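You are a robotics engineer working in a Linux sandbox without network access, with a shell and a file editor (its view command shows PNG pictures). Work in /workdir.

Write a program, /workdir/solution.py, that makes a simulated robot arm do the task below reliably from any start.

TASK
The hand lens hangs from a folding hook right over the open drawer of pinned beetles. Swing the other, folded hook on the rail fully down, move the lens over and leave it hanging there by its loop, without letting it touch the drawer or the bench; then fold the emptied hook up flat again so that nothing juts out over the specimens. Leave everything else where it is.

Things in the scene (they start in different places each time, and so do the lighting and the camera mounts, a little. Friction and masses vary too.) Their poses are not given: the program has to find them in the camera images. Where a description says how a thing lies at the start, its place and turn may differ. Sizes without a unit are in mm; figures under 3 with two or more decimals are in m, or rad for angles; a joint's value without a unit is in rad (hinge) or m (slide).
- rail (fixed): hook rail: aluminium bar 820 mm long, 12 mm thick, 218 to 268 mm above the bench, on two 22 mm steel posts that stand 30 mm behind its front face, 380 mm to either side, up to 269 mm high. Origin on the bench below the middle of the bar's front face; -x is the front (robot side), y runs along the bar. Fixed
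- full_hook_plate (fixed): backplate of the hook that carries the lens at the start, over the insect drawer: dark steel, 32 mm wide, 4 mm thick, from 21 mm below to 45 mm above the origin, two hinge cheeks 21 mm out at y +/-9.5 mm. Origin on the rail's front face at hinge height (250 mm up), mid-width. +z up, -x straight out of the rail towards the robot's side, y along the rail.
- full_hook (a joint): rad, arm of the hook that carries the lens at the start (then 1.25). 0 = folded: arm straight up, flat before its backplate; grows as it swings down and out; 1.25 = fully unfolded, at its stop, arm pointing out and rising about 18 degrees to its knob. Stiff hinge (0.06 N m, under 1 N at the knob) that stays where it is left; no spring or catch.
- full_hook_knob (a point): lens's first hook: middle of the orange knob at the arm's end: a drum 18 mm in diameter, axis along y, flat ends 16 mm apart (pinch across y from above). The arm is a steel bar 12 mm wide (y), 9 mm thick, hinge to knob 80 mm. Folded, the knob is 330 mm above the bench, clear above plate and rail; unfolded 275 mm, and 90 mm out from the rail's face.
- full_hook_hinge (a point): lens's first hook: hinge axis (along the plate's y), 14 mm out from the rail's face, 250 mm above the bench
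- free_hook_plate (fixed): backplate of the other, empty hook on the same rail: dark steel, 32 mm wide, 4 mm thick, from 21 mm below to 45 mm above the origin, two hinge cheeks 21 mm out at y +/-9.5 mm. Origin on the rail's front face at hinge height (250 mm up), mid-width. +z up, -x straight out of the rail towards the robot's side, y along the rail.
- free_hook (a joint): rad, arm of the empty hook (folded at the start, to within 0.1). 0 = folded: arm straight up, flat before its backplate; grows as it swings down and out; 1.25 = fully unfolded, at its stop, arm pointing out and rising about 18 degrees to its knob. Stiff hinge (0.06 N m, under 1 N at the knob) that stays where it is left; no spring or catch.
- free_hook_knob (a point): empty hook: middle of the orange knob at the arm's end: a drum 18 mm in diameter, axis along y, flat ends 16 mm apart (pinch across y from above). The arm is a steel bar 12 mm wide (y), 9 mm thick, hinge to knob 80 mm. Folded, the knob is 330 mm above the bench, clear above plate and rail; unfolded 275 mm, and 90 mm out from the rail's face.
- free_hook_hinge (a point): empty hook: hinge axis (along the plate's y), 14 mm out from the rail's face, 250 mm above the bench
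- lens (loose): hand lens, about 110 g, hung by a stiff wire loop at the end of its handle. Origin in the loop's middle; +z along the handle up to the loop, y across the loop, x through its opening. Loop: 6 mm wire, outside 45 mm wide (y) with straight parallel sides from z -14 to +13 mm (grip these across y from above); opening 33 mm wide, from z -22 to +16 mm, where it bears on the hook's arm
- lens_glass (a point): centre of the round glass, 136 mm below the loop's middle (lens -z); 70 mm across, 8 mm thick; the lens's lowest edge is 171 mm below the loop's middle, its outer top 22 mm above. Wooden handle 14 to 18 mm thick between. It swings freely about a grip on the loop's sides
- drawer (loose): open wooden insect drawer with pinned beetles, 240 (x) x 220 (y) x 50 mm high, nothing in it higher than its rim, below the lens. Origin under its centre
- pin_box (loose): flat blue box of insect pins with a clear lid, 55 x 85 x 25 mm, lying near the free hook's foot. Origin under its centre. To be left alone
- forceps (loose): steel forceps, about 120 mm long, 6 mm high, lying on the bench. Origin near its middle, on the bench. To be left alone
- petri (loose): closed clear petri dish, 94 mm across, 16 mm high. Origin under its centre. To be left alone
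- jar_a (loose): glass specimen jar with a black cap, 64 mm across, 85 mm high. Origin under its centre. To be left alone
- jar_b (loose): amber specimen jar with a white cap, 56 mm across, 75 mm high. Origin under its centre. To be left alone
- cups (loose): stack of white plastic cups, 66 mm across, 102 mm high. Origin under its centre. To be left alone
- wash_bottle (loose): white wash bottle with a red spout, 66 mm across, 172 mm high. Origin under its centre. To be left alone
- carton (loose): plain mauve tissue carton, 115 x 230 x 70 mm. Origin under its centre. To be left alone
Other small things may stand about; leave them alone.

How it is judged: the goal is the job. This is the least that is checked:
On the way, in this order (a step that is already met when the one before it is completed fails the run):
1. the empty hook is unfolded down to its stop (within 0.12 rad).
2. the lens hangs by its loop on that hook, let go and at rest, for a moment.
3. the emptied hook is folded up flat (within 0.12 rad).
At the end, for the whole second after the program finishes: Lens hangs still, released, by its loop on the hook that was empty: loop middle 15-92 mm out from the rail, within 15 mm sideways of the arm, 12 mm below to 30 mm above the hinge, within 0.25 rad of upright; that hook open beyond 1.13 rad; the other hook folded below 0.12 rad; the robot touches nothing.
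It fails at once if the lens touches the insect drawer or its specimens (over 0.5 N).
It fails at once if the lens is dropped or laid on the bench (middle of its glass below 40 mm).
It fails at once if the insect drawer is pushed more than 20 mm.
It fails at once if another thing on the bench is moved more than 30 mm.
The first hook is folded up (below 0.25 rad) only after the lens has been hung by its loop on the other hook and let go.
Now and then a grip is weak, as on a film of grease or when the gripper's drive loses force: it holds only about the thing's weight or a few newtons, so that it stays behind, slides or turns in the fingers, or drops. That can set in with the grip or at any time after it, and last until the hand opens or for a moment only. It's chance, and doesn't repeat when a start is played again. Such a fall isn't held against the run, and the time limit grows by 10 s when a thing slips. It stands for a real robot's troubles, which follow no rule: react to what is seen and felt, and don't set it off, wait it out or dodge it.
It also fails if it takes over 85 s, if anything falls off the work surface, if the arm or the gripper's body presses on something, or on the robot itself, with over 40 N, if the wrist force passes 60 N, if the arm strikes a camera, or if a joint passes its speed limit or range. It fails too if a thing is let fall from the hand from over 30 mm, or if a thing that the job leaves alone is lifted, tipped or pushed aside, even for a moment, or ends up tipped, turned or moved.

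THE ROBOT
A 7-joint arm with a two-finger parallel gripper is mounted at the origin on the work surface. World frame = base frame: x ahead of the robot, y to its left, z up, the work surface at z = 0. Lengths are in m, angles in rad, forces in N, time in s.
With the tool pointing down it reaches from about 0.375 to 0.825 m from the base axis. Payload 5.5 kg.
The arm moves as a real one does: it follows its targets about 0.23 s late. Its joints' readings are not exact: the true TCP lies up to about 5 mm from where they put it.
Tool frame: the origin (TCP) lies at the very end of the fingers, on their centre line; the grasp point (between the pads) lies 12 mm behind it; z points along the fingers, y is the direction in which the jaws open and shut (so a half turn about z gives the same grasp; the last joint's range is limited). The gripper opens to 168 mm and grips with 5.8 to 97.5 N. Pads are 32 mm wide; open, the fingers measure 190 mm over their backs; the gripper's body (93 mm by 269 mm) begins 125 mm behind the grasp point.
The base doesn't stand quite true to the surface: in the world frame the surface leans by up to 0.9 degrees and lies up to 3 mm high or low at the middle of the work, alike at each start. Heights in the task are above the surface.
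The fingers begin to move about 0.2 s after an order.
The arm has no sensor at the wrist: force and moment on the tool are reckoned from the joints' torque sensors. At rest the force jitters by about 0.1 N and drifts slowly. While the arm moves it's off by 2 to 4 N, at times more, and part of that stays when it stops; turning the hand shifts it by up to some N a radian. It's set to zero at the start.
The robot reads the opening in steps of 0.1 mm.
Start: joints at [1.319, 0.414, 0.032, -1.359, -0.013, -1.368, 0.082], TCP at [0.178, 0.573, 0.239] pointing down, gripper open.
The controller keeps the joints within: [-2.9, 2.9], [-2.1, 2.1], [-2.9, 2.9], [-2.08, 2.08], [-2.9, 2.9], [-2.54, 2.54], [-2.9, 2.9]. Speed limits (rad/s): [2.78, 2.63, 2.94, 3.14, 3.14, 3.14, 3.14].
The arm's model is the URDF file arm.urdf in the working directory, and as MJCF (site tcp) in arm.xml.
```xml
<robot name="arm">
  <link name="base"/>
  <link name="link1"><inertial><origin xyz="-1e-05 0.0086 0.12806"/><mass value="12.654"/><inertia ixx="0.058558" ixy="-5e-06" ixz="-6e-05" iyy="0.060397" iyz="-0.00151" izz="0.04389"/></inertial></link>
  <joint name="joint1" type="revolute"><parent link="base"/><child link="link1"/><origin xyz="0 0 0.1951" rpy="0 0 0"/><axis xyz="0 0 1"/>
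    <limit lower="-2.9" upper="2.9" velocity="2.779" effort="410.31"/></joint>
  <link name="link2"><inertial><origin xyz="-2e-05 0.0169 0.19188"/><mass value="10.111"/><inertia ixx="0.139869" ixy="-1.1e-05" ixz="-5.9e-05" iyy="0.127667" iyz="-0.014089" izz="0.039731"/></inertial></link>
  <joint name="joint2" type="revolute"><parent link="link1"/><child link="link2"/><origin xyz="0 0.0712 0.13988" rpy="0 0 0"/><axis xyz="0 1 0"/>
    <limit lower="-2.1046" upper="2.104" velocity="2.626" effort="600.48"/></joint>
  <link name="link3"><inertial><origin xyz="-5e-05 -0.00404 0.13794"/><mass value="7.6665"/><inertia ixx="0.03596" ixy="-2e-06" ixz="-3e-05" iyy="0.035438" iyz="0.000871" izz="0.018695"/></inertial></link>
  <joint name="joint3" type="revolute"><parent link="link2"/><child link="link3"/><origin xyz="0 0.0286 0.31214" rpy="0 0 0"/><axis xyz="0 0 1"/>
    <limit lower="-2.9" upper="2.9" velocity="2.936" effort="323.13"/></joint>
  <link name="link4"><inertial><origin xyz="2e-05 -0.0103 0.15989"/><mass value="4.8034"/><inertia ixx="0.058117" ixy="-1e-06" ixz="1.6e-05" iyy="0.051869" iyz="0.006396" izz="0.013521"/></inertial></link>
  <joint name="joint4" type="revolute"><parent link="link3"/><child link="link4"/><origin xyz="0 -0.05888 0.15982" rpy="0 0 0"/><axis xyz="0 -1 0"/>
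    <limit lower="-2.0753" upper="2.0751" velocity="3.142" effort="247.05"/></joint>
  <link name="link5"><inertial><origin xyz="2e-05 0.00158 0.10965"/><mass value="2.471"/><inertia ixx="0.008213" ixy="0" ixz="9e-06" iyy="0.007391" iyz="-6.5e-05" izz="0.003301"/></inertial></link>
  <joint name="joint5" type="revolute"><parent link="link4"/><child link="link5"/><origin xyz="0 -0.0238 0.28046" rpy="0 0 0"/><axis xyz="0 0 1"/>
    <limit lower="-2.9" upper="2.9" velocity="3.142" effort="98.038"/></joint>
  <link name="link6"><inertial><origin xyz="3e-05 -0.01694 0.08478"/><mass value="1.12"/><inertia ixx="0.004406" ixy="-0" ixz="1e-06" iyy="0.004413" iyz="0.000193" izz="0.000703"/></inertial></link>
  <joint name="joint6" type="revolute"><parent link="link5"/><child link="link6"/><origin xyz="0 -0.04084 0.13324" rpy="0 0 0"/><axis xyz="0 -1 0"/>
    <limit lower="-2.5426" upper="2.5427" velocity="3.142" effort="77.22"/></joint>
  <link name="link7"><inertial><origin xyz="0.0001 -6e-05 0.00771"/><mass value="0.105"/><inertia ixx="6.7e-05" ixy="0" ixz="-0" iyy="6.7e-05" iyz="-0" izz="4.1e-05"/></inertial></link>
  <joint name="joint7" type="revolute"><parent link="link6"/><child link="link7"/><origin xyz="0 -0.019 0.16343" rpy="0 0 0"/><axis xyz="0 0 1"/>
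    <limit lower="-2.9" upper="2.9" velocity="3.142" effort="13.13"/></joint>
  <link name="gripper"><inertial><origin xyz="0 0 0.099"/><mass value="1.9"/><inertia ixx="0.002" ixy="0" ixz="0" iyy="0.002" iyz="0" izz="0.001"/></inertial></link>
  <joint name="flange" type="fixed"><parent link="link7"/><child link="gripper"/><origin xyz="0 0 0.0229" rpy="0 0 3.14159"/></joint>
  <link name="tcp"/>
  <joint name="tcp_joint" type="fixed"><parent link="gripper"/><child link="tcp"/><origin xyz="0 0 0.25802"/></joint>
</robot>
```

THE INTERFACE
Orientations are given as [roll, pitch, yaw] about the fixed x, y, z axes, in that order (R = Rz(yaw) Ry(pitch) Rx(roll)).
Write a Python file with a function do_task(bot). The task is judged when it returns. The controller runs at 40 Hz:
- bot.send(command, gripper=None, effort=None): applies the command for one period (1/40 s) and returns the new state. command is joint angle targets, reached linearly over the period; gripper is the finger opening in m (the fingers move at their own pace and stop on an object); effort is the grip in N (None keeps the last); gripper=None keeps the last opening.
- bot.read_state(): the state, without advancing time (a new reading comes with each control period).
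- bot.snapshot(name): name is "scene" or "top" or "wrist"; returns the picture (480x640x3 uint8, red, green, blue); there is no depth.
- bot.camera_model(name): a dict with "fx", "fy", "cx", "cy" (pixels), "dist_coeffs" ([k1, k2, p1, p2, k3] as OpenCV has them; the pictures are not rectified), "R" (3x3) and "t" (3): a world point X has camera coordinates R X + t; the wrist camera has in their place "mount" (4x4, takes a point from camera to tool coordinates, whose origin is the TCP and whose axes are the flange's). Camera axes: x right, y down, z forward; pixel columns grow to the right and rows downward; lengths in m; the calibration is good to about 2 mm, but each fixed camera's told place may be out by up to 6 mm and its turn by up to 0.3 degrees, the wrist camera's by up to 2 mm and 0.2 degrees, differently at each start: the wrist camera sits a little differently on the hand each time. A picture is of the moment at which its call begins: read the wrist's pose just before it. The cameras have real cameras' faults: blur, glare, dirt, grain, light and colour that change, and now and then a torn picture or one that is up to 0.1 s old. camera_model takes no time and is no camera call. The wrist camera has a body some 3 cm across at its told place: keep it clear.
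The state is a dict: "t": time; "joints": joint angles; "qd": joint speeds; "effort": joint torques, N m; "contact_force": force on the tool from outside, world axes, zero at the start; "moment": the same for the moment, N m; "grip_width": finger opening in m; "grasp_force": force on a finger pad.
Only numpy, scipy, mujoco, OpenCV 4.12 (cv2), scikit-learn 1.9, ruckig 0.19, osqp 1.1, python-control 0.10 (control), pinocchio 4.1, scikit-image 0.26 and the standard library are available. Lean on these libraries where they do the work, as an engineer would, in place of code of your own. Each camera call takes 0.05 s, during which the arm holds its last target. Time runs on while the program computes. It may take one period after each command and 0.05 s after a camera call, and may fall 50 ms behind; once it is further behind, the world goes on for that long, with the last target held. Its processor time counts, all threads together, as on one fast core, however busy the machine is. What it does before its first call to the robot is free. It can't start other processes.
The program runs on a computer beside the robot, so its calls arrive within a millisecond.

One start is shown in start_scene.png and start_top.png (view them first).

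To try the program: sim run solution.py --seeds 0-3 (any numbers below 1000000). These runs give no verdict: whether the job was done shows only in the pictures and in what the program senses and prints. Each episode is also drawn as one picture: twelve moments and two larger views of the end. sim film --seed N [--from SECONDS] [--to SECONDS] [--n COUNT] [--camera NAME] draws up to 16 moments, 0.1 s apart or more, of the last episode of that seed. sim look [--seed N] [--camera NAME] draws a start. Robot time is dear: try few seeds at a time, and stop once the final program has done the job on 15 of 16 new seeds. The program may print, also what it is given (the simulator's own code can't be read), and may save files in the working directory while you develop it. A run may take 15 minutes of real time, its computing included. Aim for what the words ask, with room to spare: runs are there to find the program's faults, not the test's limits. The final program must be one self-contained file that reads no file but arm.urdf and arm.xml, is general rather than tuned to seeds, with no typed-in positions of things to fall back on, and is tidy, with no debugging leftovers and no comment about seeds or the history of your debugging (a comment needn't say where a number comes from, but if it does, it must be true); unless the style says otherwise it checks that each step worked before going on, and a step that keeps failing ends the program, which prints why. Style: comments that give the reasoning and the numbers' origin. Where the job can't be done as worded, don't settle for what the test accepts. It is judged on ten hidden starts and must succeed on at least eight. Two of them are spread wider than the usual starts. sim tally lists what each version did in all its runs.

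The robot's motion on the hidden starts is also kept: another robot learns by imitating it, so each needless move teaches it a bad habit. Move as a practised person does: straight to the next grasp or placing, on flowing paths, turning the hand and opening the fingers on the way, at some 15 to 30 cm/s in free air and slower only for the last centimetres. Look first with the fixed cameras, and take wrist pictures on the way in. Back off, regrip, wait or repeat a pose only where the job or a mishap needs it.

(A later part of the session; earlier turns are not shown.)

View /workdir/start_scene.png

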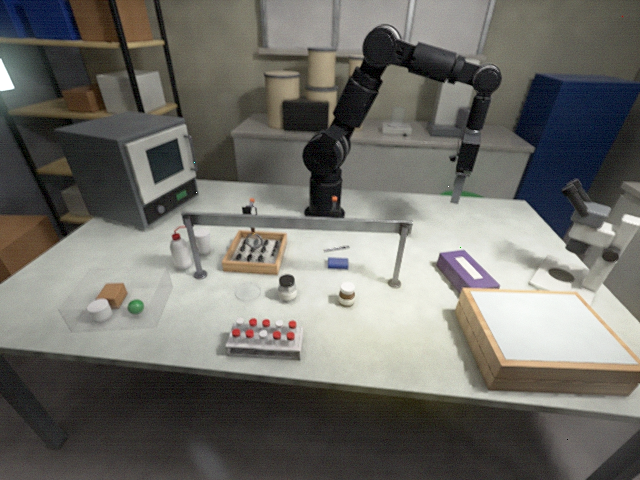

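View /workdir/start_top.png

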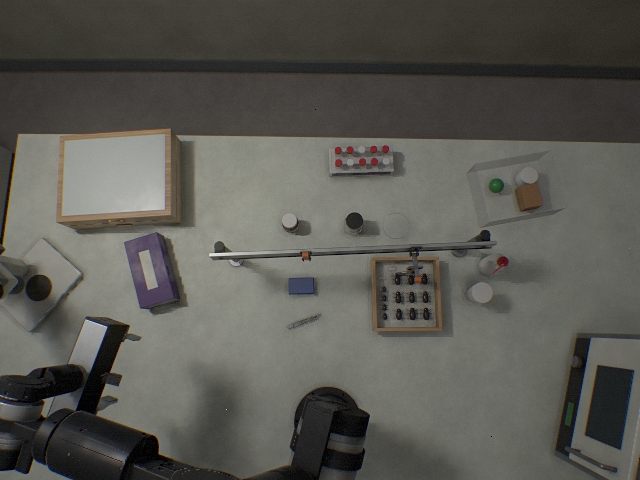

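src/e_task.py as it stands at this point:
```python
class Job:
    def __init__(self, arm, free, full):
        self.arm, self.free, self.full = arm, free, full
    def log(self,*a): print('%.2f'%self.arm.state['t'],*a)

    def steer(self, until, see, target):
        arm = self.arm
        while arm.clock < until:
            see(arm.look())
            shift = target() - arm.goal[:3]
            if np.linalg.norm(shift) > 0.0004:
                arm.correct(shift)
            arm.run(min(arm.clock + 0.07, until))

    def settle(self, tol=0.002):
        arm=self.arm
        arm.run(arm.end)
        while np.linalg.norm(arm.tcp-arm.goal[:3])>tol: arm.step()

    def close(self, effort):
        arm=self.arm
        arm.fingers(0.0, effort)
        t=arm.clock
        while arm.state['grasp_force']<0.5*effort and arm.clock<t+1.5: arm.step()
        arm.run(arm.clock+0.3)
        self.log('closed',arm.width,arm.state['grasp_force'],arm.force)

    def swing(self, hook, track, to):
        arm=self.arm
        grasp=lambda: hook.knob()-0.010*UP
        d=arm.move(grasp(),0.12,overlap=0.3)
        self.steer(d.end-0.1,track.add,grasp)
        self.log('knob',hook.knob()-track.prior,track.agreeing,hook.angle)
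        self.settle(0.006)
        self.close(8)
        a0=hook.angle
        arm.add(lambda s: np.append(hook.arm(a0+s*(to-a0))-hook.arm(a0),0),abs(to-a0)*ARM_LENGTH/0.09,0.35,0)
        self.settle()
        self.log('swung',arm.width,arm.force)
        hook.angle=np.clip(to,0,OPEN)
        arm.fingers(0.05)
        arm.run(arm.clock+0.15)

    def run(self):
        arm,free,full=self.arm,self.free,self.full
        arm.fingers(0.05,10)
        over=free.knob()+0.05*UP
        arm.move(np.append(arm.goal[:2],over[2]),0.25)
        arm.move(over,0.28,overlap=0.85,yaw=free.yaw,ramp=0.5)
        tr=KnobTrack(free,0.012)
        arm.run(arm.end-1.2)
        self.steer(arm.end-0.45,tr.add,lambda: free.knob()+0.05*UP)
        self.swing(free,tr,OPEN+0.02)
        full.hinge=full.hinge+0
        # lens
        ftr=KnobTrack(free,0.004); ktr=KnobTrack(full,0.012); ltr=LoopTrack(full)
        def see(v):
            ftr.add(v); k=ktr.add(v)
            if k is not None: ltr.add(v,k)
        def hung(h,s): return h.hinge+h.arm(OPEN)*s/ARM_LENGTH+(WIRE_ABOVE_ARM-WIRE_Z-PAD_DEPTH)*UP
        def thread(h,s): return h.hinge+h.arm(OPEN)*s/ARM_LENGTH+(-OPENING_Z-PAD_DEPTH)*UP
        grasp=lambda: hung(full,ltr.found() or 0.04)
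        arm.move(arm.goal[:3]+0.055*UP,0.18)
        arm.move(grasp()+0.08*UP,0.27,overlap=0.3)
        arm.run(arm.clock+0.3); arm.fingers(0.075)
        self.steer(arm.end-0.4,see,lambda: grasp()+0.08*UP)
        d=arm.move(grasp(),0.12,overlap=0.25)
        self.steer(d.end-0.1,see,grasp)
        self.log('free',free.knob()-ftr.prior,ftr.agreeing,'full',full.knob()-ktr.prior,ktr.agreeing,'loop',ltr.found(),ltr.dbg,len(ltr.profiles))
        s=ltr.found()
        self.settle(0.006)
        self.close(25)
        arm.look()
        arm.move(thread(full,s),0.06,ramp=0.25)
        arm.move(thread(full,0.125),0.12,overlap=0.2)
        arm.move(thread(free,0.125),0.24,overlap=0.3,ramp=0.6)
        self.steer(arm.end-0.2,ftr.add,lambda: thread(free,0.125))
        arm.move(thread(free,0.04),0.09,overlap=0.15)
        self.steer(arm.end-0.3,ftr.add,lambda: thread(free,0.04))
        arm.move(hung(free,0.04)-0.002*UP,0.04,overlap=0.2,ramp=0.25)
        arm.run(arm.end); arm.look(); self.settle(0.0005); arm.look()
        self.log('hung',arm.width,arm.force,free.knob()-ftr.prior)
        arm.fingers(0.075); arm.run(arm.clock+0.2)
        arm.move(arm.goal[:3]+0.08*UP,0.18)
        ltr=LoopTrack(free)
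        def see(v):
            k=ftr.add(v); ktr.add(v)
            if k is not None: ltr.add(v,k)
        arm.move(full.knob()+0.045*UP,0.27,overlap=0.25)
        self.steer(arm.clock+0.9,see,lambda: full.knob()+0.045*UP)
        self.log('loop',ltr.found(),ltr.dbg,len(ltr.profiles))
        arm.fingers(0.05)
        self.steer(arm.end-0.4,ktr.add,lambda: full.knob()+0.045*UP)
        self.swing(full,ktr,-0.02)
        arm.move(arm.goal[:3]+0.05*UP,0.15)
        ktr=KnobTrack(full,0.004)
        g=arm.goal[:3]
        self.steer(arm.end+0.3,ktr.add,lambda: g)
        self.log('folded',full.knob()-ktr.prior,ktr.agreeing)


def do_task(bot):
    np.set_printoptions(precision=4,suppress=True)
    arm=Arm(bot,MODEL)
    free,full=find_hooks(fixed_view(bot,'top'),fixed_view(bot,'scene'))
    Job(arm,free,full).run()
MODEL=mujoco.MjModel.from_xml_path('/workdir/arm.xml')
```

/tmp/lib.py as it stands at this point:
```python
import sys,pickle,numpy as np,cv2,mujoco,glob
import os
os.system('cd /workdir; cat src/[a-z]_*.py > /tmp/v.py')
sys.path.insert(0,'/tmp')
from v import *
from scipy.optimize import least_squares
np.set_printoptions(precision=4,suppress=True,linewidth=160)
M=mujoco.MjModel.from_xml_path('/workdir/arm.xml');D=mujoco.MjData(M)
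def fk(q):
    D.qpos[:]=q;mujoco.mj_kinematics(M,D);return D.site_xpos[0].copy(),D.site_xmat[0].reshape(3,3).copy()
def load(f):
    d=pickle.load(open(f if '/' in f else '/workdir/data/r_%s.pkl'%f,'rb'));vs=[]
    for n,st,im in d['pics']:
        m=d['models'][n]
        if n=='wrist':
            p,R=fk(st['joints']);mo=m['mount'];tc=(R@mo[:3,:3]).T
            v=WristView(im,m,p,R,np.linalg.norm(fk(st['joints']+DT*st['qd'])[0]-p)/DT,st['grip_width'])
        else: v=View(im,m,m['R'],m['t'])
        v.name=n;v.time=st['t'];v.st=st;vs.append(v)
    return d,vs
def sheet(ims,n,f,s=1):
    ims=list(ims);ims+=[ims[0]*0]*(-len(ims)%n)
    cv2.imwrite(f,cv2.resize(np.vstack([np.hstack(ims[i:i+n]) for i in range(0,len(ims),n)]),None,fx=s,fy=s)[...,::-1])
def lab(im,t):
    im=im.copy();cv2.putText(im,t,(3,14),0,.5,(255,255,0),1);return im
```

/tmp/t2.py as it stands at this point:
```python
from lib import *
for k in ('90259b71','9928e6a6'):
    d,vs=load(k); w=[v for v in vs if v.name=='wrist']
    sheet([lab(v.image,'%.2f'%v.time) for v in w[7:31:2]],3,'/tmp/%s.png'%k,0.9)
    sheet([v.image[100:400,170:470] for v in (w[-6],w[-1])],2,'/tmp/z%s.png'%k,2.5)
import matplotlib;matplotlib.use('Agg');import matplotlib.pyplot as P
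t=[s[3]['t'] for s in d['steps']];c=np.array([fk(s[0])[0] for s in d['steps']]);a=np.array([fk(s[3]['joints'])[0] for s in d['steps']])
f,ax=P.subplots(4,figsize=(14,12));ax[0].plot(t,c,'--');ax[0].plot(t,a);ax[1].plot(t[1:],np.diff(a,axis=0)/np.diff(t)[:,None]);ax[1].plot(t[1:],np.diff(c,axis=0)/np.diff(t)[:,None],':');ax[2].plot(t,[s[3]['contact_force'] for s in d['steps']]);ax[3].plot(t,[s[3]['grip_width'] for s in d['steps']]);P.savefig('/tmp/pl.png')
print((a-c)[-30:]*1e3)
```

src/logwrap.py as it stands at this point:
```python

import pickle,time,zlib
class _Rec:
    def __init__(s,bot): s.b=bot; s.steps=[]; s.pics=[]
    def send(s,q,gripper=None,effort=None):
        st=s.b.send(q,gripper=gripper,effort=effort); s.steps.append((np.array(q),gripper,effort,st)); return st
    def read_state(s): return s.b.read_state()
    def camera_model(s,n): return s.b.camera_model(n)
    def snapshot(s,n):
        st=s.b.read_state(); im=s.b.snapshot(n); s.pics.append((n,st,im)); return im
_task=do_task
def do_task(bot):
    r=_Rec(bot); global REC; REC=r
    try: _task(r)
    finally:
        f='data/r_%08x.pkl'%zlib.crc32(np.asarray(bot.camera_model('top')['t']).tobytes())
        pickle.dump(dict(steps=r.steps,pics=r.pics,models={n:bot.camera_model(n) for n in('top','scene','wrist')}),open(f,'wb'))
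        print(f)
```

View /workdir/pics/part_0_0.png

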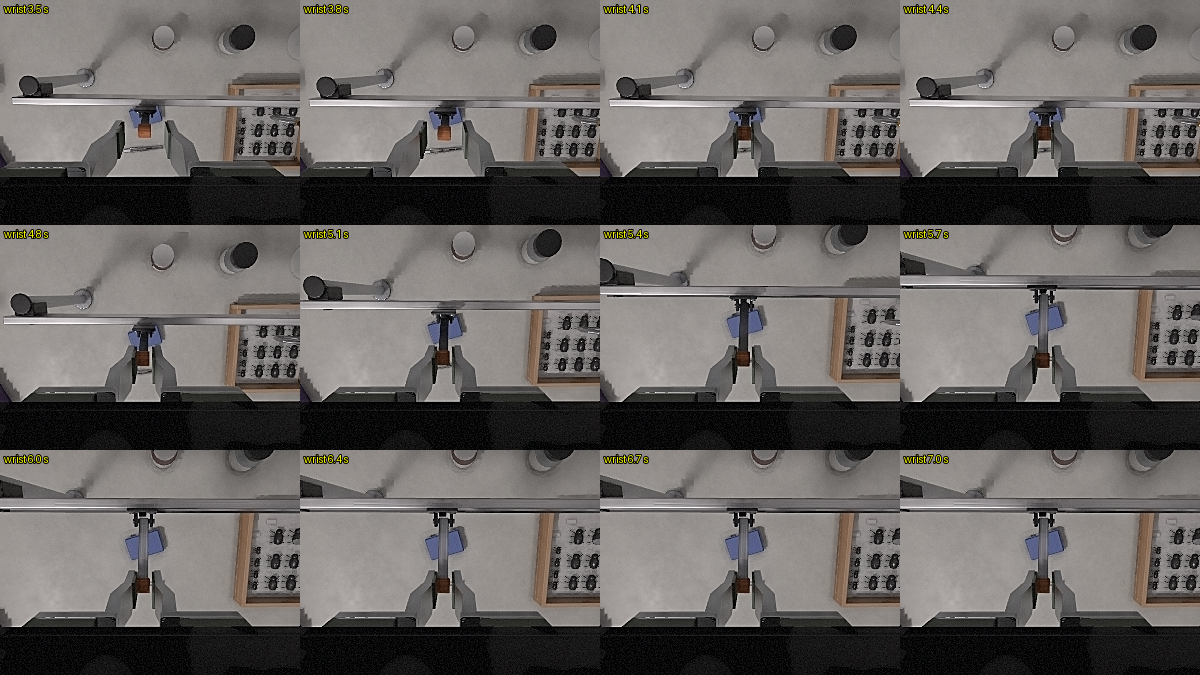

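```bash
cd /workdir; rm data/r_*; sed -i "s/pics=r.pics,/pics=[(n,s,cv2.imencode('.jpg',im,[1,97,cv2.IMWRITE_JPEG_SAMPLING_FACTOR,cv2.IMWRITE_JPEG_SAMPLING_FACTOR_444])[1]) for n,s,im in r.pics[:250]],/" src/logwrap.py
sed -i "s/        m=d\['models'\]\[n\]/        m=d['models'][n];im=cv2.imdecode(im,1)/" /tmp/lib.py
python - <<'E'
p='/workdir/src/e_task.py';s=open(p).read()
s=s.replace("        while np.linalg.norm(arm.tcp-arm.goal[:3])>tol: arm.step()","        t=arm.clock\n        while np.linalg.norm(arm.tcp-arm.goal[:3])>tol and arm.clock<t+.6: arm.step()")
s=s.replace("        self.settle()\n        self.log('swung'","        while arm.clock<arm.end: arm.look(); arm.run(arm.clock+.15)\n        self.settle(); arm.look()\n        self.log('swung'")
s=s.replace("        self.steer(arm.end-0.2,ftr.add,","        self.steer(arm.end-0.2,ftr.add,")
open(p,'w').write(s)
E
cat src/[a-z]_*.py src/logwrap.py > dev.py; sim run dev.py --seeds 2-5
cat > /tmp/pl.py <<'E'
from lib import *
import matplotlib;matplotlib.use('Agg');import matplotlib.pyplot as P
ks=sys.argv[1:]
f,ax=P.subplots(3*len(ks),figsize=(18,5.5*len(ks)))
for i,k in enumerate(ks):
    d=pickle.load(open('/workdir/data/r_%s.pkl'%k,'rb'))
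    t=[s[3]['t'] for s in d['steps']];c=np.array([fk(s[0])[0] for s in d['steps']]);a=np.array([fk(s[3]['joints'])[0] for s in d['steps']])
    ax[3*i].plot(t,np.clip((c-a)*1e3,-15,15));ax[3*i].plot(t[1:],np.linalg.norm(np.diff(a,axis=0),axis=1)/np.diff(t)*50,'k');ax[3*i+1].plot(t,[s[3]['contact_force'] for s in d['steps']]);ax[3*i+2].plot(t,[min(80,s[3]['grip_width']*1e3) for s in d['steps']]);ax[3*i+2].plot(t,[s[3]['grasp_force'] for s in d['steps']])
for a in ax:a.grid();a.set_xticks(np.arange(0,a.get_xlim()[1],1))
P.tight_layout();P.savefig('/tmp/pl.png')
E
```

```text
seed 2: ran (23.42 s, 0.07 s of it while the program computed)
  peaks (forces smoothed over 0.04 s; joint_speed as a share of its limit): {'wrist_N': 18.06, 'joint_speed': 0.21}
  printed:
    3.33 knob [-0.009  -0.0048  0.0018] 8 0.03437189082059611
    4.20 closed 0.015943 8.001441657543182 [-1.5171  0.2663  9.7477]
    6.40 swung 0.017762 [-1.2426 14.8087  3.75  ]
    9.28 free [0.0022 0.     0.0044] 8 full [-0.0124 -0.      0.003 ] 9 loop 0.04500000000000003 (np.float32(0.08300494), np.float32(0.012189488)) 8
    10.32 closed 0.044191 24.970612570177764 [-1.5715 -1.8696 -1.4434]
    15.45 hung 0.044191 [-1.7248 -0.3872 -0.7756] [ 0.0023 -0.0002  0.0052]
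    16.62 loop 0.03300000000000002 (np.float32(0.07462833), np.float32(0.012613526)) 4
    18.27 knob [-0.0117 -0.0002  0.0037] 17 1.25
    19.15 closed 0.01605 8.000187948346138 [-3.9669 -3.3357  7.8698]
    20.80 swung 0.01605 [-3.833  -2.3973  2.9549]
    22.05 folded [-0.0048  0.0008  0.0014] 7
    data/r_3395dee0.pkl
seed 3: ran (23.51 s, 0.21 s of it while the program computed)
  peaks (forces smoothed over 0.04 s; joint_speed as a share of its limit): {'wrist_N': 16.92, 'joint_speed': 0.19}
  printed:
    3.26 knob [-0.0002 -0.0004  0.0007] 8 0.06755077396842207
    4.11 closed 0.01605 8.000536859035492 [-1.1063 -2.2085  4.9593]
    6.31 swung 0.017762 [-1.4742 14.3921  1.5539]
    9.28 free [0.0017 0.0007 0.0058] 7 full [-0.0046  0.0012  0.0022] 9 loop 0.04450000000000003 (np.float32(0.12704194), np.float32(0.0064293183)) 7
    10.13 closed 0.044191 24.987270603887737 [-0.4454 -0.9338  5.546 ]
    15.38 hung 0.044084 [-1.1803 -1.6899 -0.73  ] [0.002  0.0006 0.0072]
    16.56 loop 0.037000000000000026 (np.float32(0.17517772), np.float32(0.0041220915)) 4
    18.26 knob [-0.0044  0.0012  0.0027] 16 1.25
    19.18 closed 0.01605 7.999683246016502 [ 1.0837 -7.3465  3.3995]
    20.86 swung 0.01605 [-2.1929 -3.2901  1.4766]
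    22.11 folded [-0.0042 -0.0004  0.0024] 7
    data/r_2fd9d594.pkl
seed 4: ran (23.38 s, 0.13 s of it while the program computed)
  peaks (forces smoothed over 0.04 s; joint_speed as a share of its limit): {'wrist_N': 17.68, 'joint_speed': 0.21}
  printed:
    3.02 knob [ 0.0064 -0.0016 -0.0009] 8 0.09887804016950308
    3.92 closed 0.015943 8.003766685724258 [ 0.2266  4.2088 10.6152]
    6.15 swung 0.015943 [ 3.0369 18.6092  2.3663]
    8.95 free [0.0006 0.     0.0031] 8 full [ 0.0024 -0.002   0.0017] 9 loop 0.04100000000000003 (np.float32(0.26987556), np.float32(0.00421577)) 7
    9.80 closed 0.044191 24.91827903315425 [0.9709 2.683  7.2168]
    14.97 hung 0.044191 [ 2.12    4.4549 -0.0582] [ 0.0006 -0.0001  0.0037]
    16.12 loop 0.03850000000000003 (np.float32(0.20124666), np.float32(0.007882073)) 3
    17.73 knob [ 0.0032 -0.0025  0.0026] 17 1.25
    18.60 closed 0.01605 8.001426458358765 [ 1.3823 -2.5322  4.1442]
    20.75 swung 0.01605 [-2.1971 -4.303  -0.4403]
    22.00 folded [-0.0066  0.0015  0.0028] 7
    data/r_03b44a43.pkl
seed 5: ran (23.89 s, 0.27 s of it while the program computed)
  peaks (forces smoothed over 0.04 s; joint_speed as a share of its limit): {'wrist_N': 20.4, 'joint_speed': 0.21}
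  printed:
    3.95 knob [ 0.0023 -0.0047  0.0004] 3 0.09179589355396076
    4.83 closed 0.016157 7.984733283519745 [ 2.7058 13.6341 11.9017]
    7.03 swung 0.02033 [ 4.4021 14.4252  2.1977]
    9.70 free [0.0004 0.0006 0.0043] 8 full [ 0.0026 -0.002  -0.0016] 8 loop 0.037500000000000026 (np.float32(0.27666083), np.float32(0.011872027)) 8
    10.62 closed 0.044191 24.98573879012838 [ 3.9371 -0.2789  4.2905]
    15.57 hung 0.044191 [ 2.0752 -1.162  -0.4892] [0.0007 0.0006 0.0053]
    16.75 loop 0.04000000000000003 (np.float32(0.2614118), np.float32(0.005206152)) 4
    18.12 knob [ 0.0023 -0.0019 -0.0026] 15 1.25
    19.07 closed 0.015943 7.9995399713516235 [ 1.1798 -1.4917  7.3744]
    21.23 swung 0.01605 [  0.8614 -14.4845  -1.7547]
    22.48 folded [-0.0066  0.0014  0.0022] 7
    data/r_183022ed.pkl
seed 2 drawn, picture: /workdir/pics/film_26_2.png
seed 3 drawn, picture: /workdir/pics/film_26_3.png
seed 4 drawn, picture: /workdir/pics/film_26_4.png
seed 5 drawn, picture: /workdir/pics/film_26_5.png
4 run
```

```bash
cd /workdir; python /tmp/pl.py 3395dee0 183022ed; cat > /tmp/sh.py <<'E'
from lib import *
k,a,b=sys.argv[1],float(sys.argv[2]),float(sys.argv[3]);st=int(sys.argv[4]) if len(sys.argv)>4 else 1
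d,vs=load(k)
w=[v for v in vs if v.name=='wrist' and a<=v.time<=b][::st]
g=110/np.median(w[0].image[100:350])
sheet([lab(np.clip(v.image[130:380,210:430]*g,0,255).astype(np.uint8),'%.2f'%v.time) for v in w],6,'/tmp/s.png',1.4)
E
python /tmp/sh.py 3395dee0 9 16.2
```

View /tmp/pl.png

View /tmp/s.png

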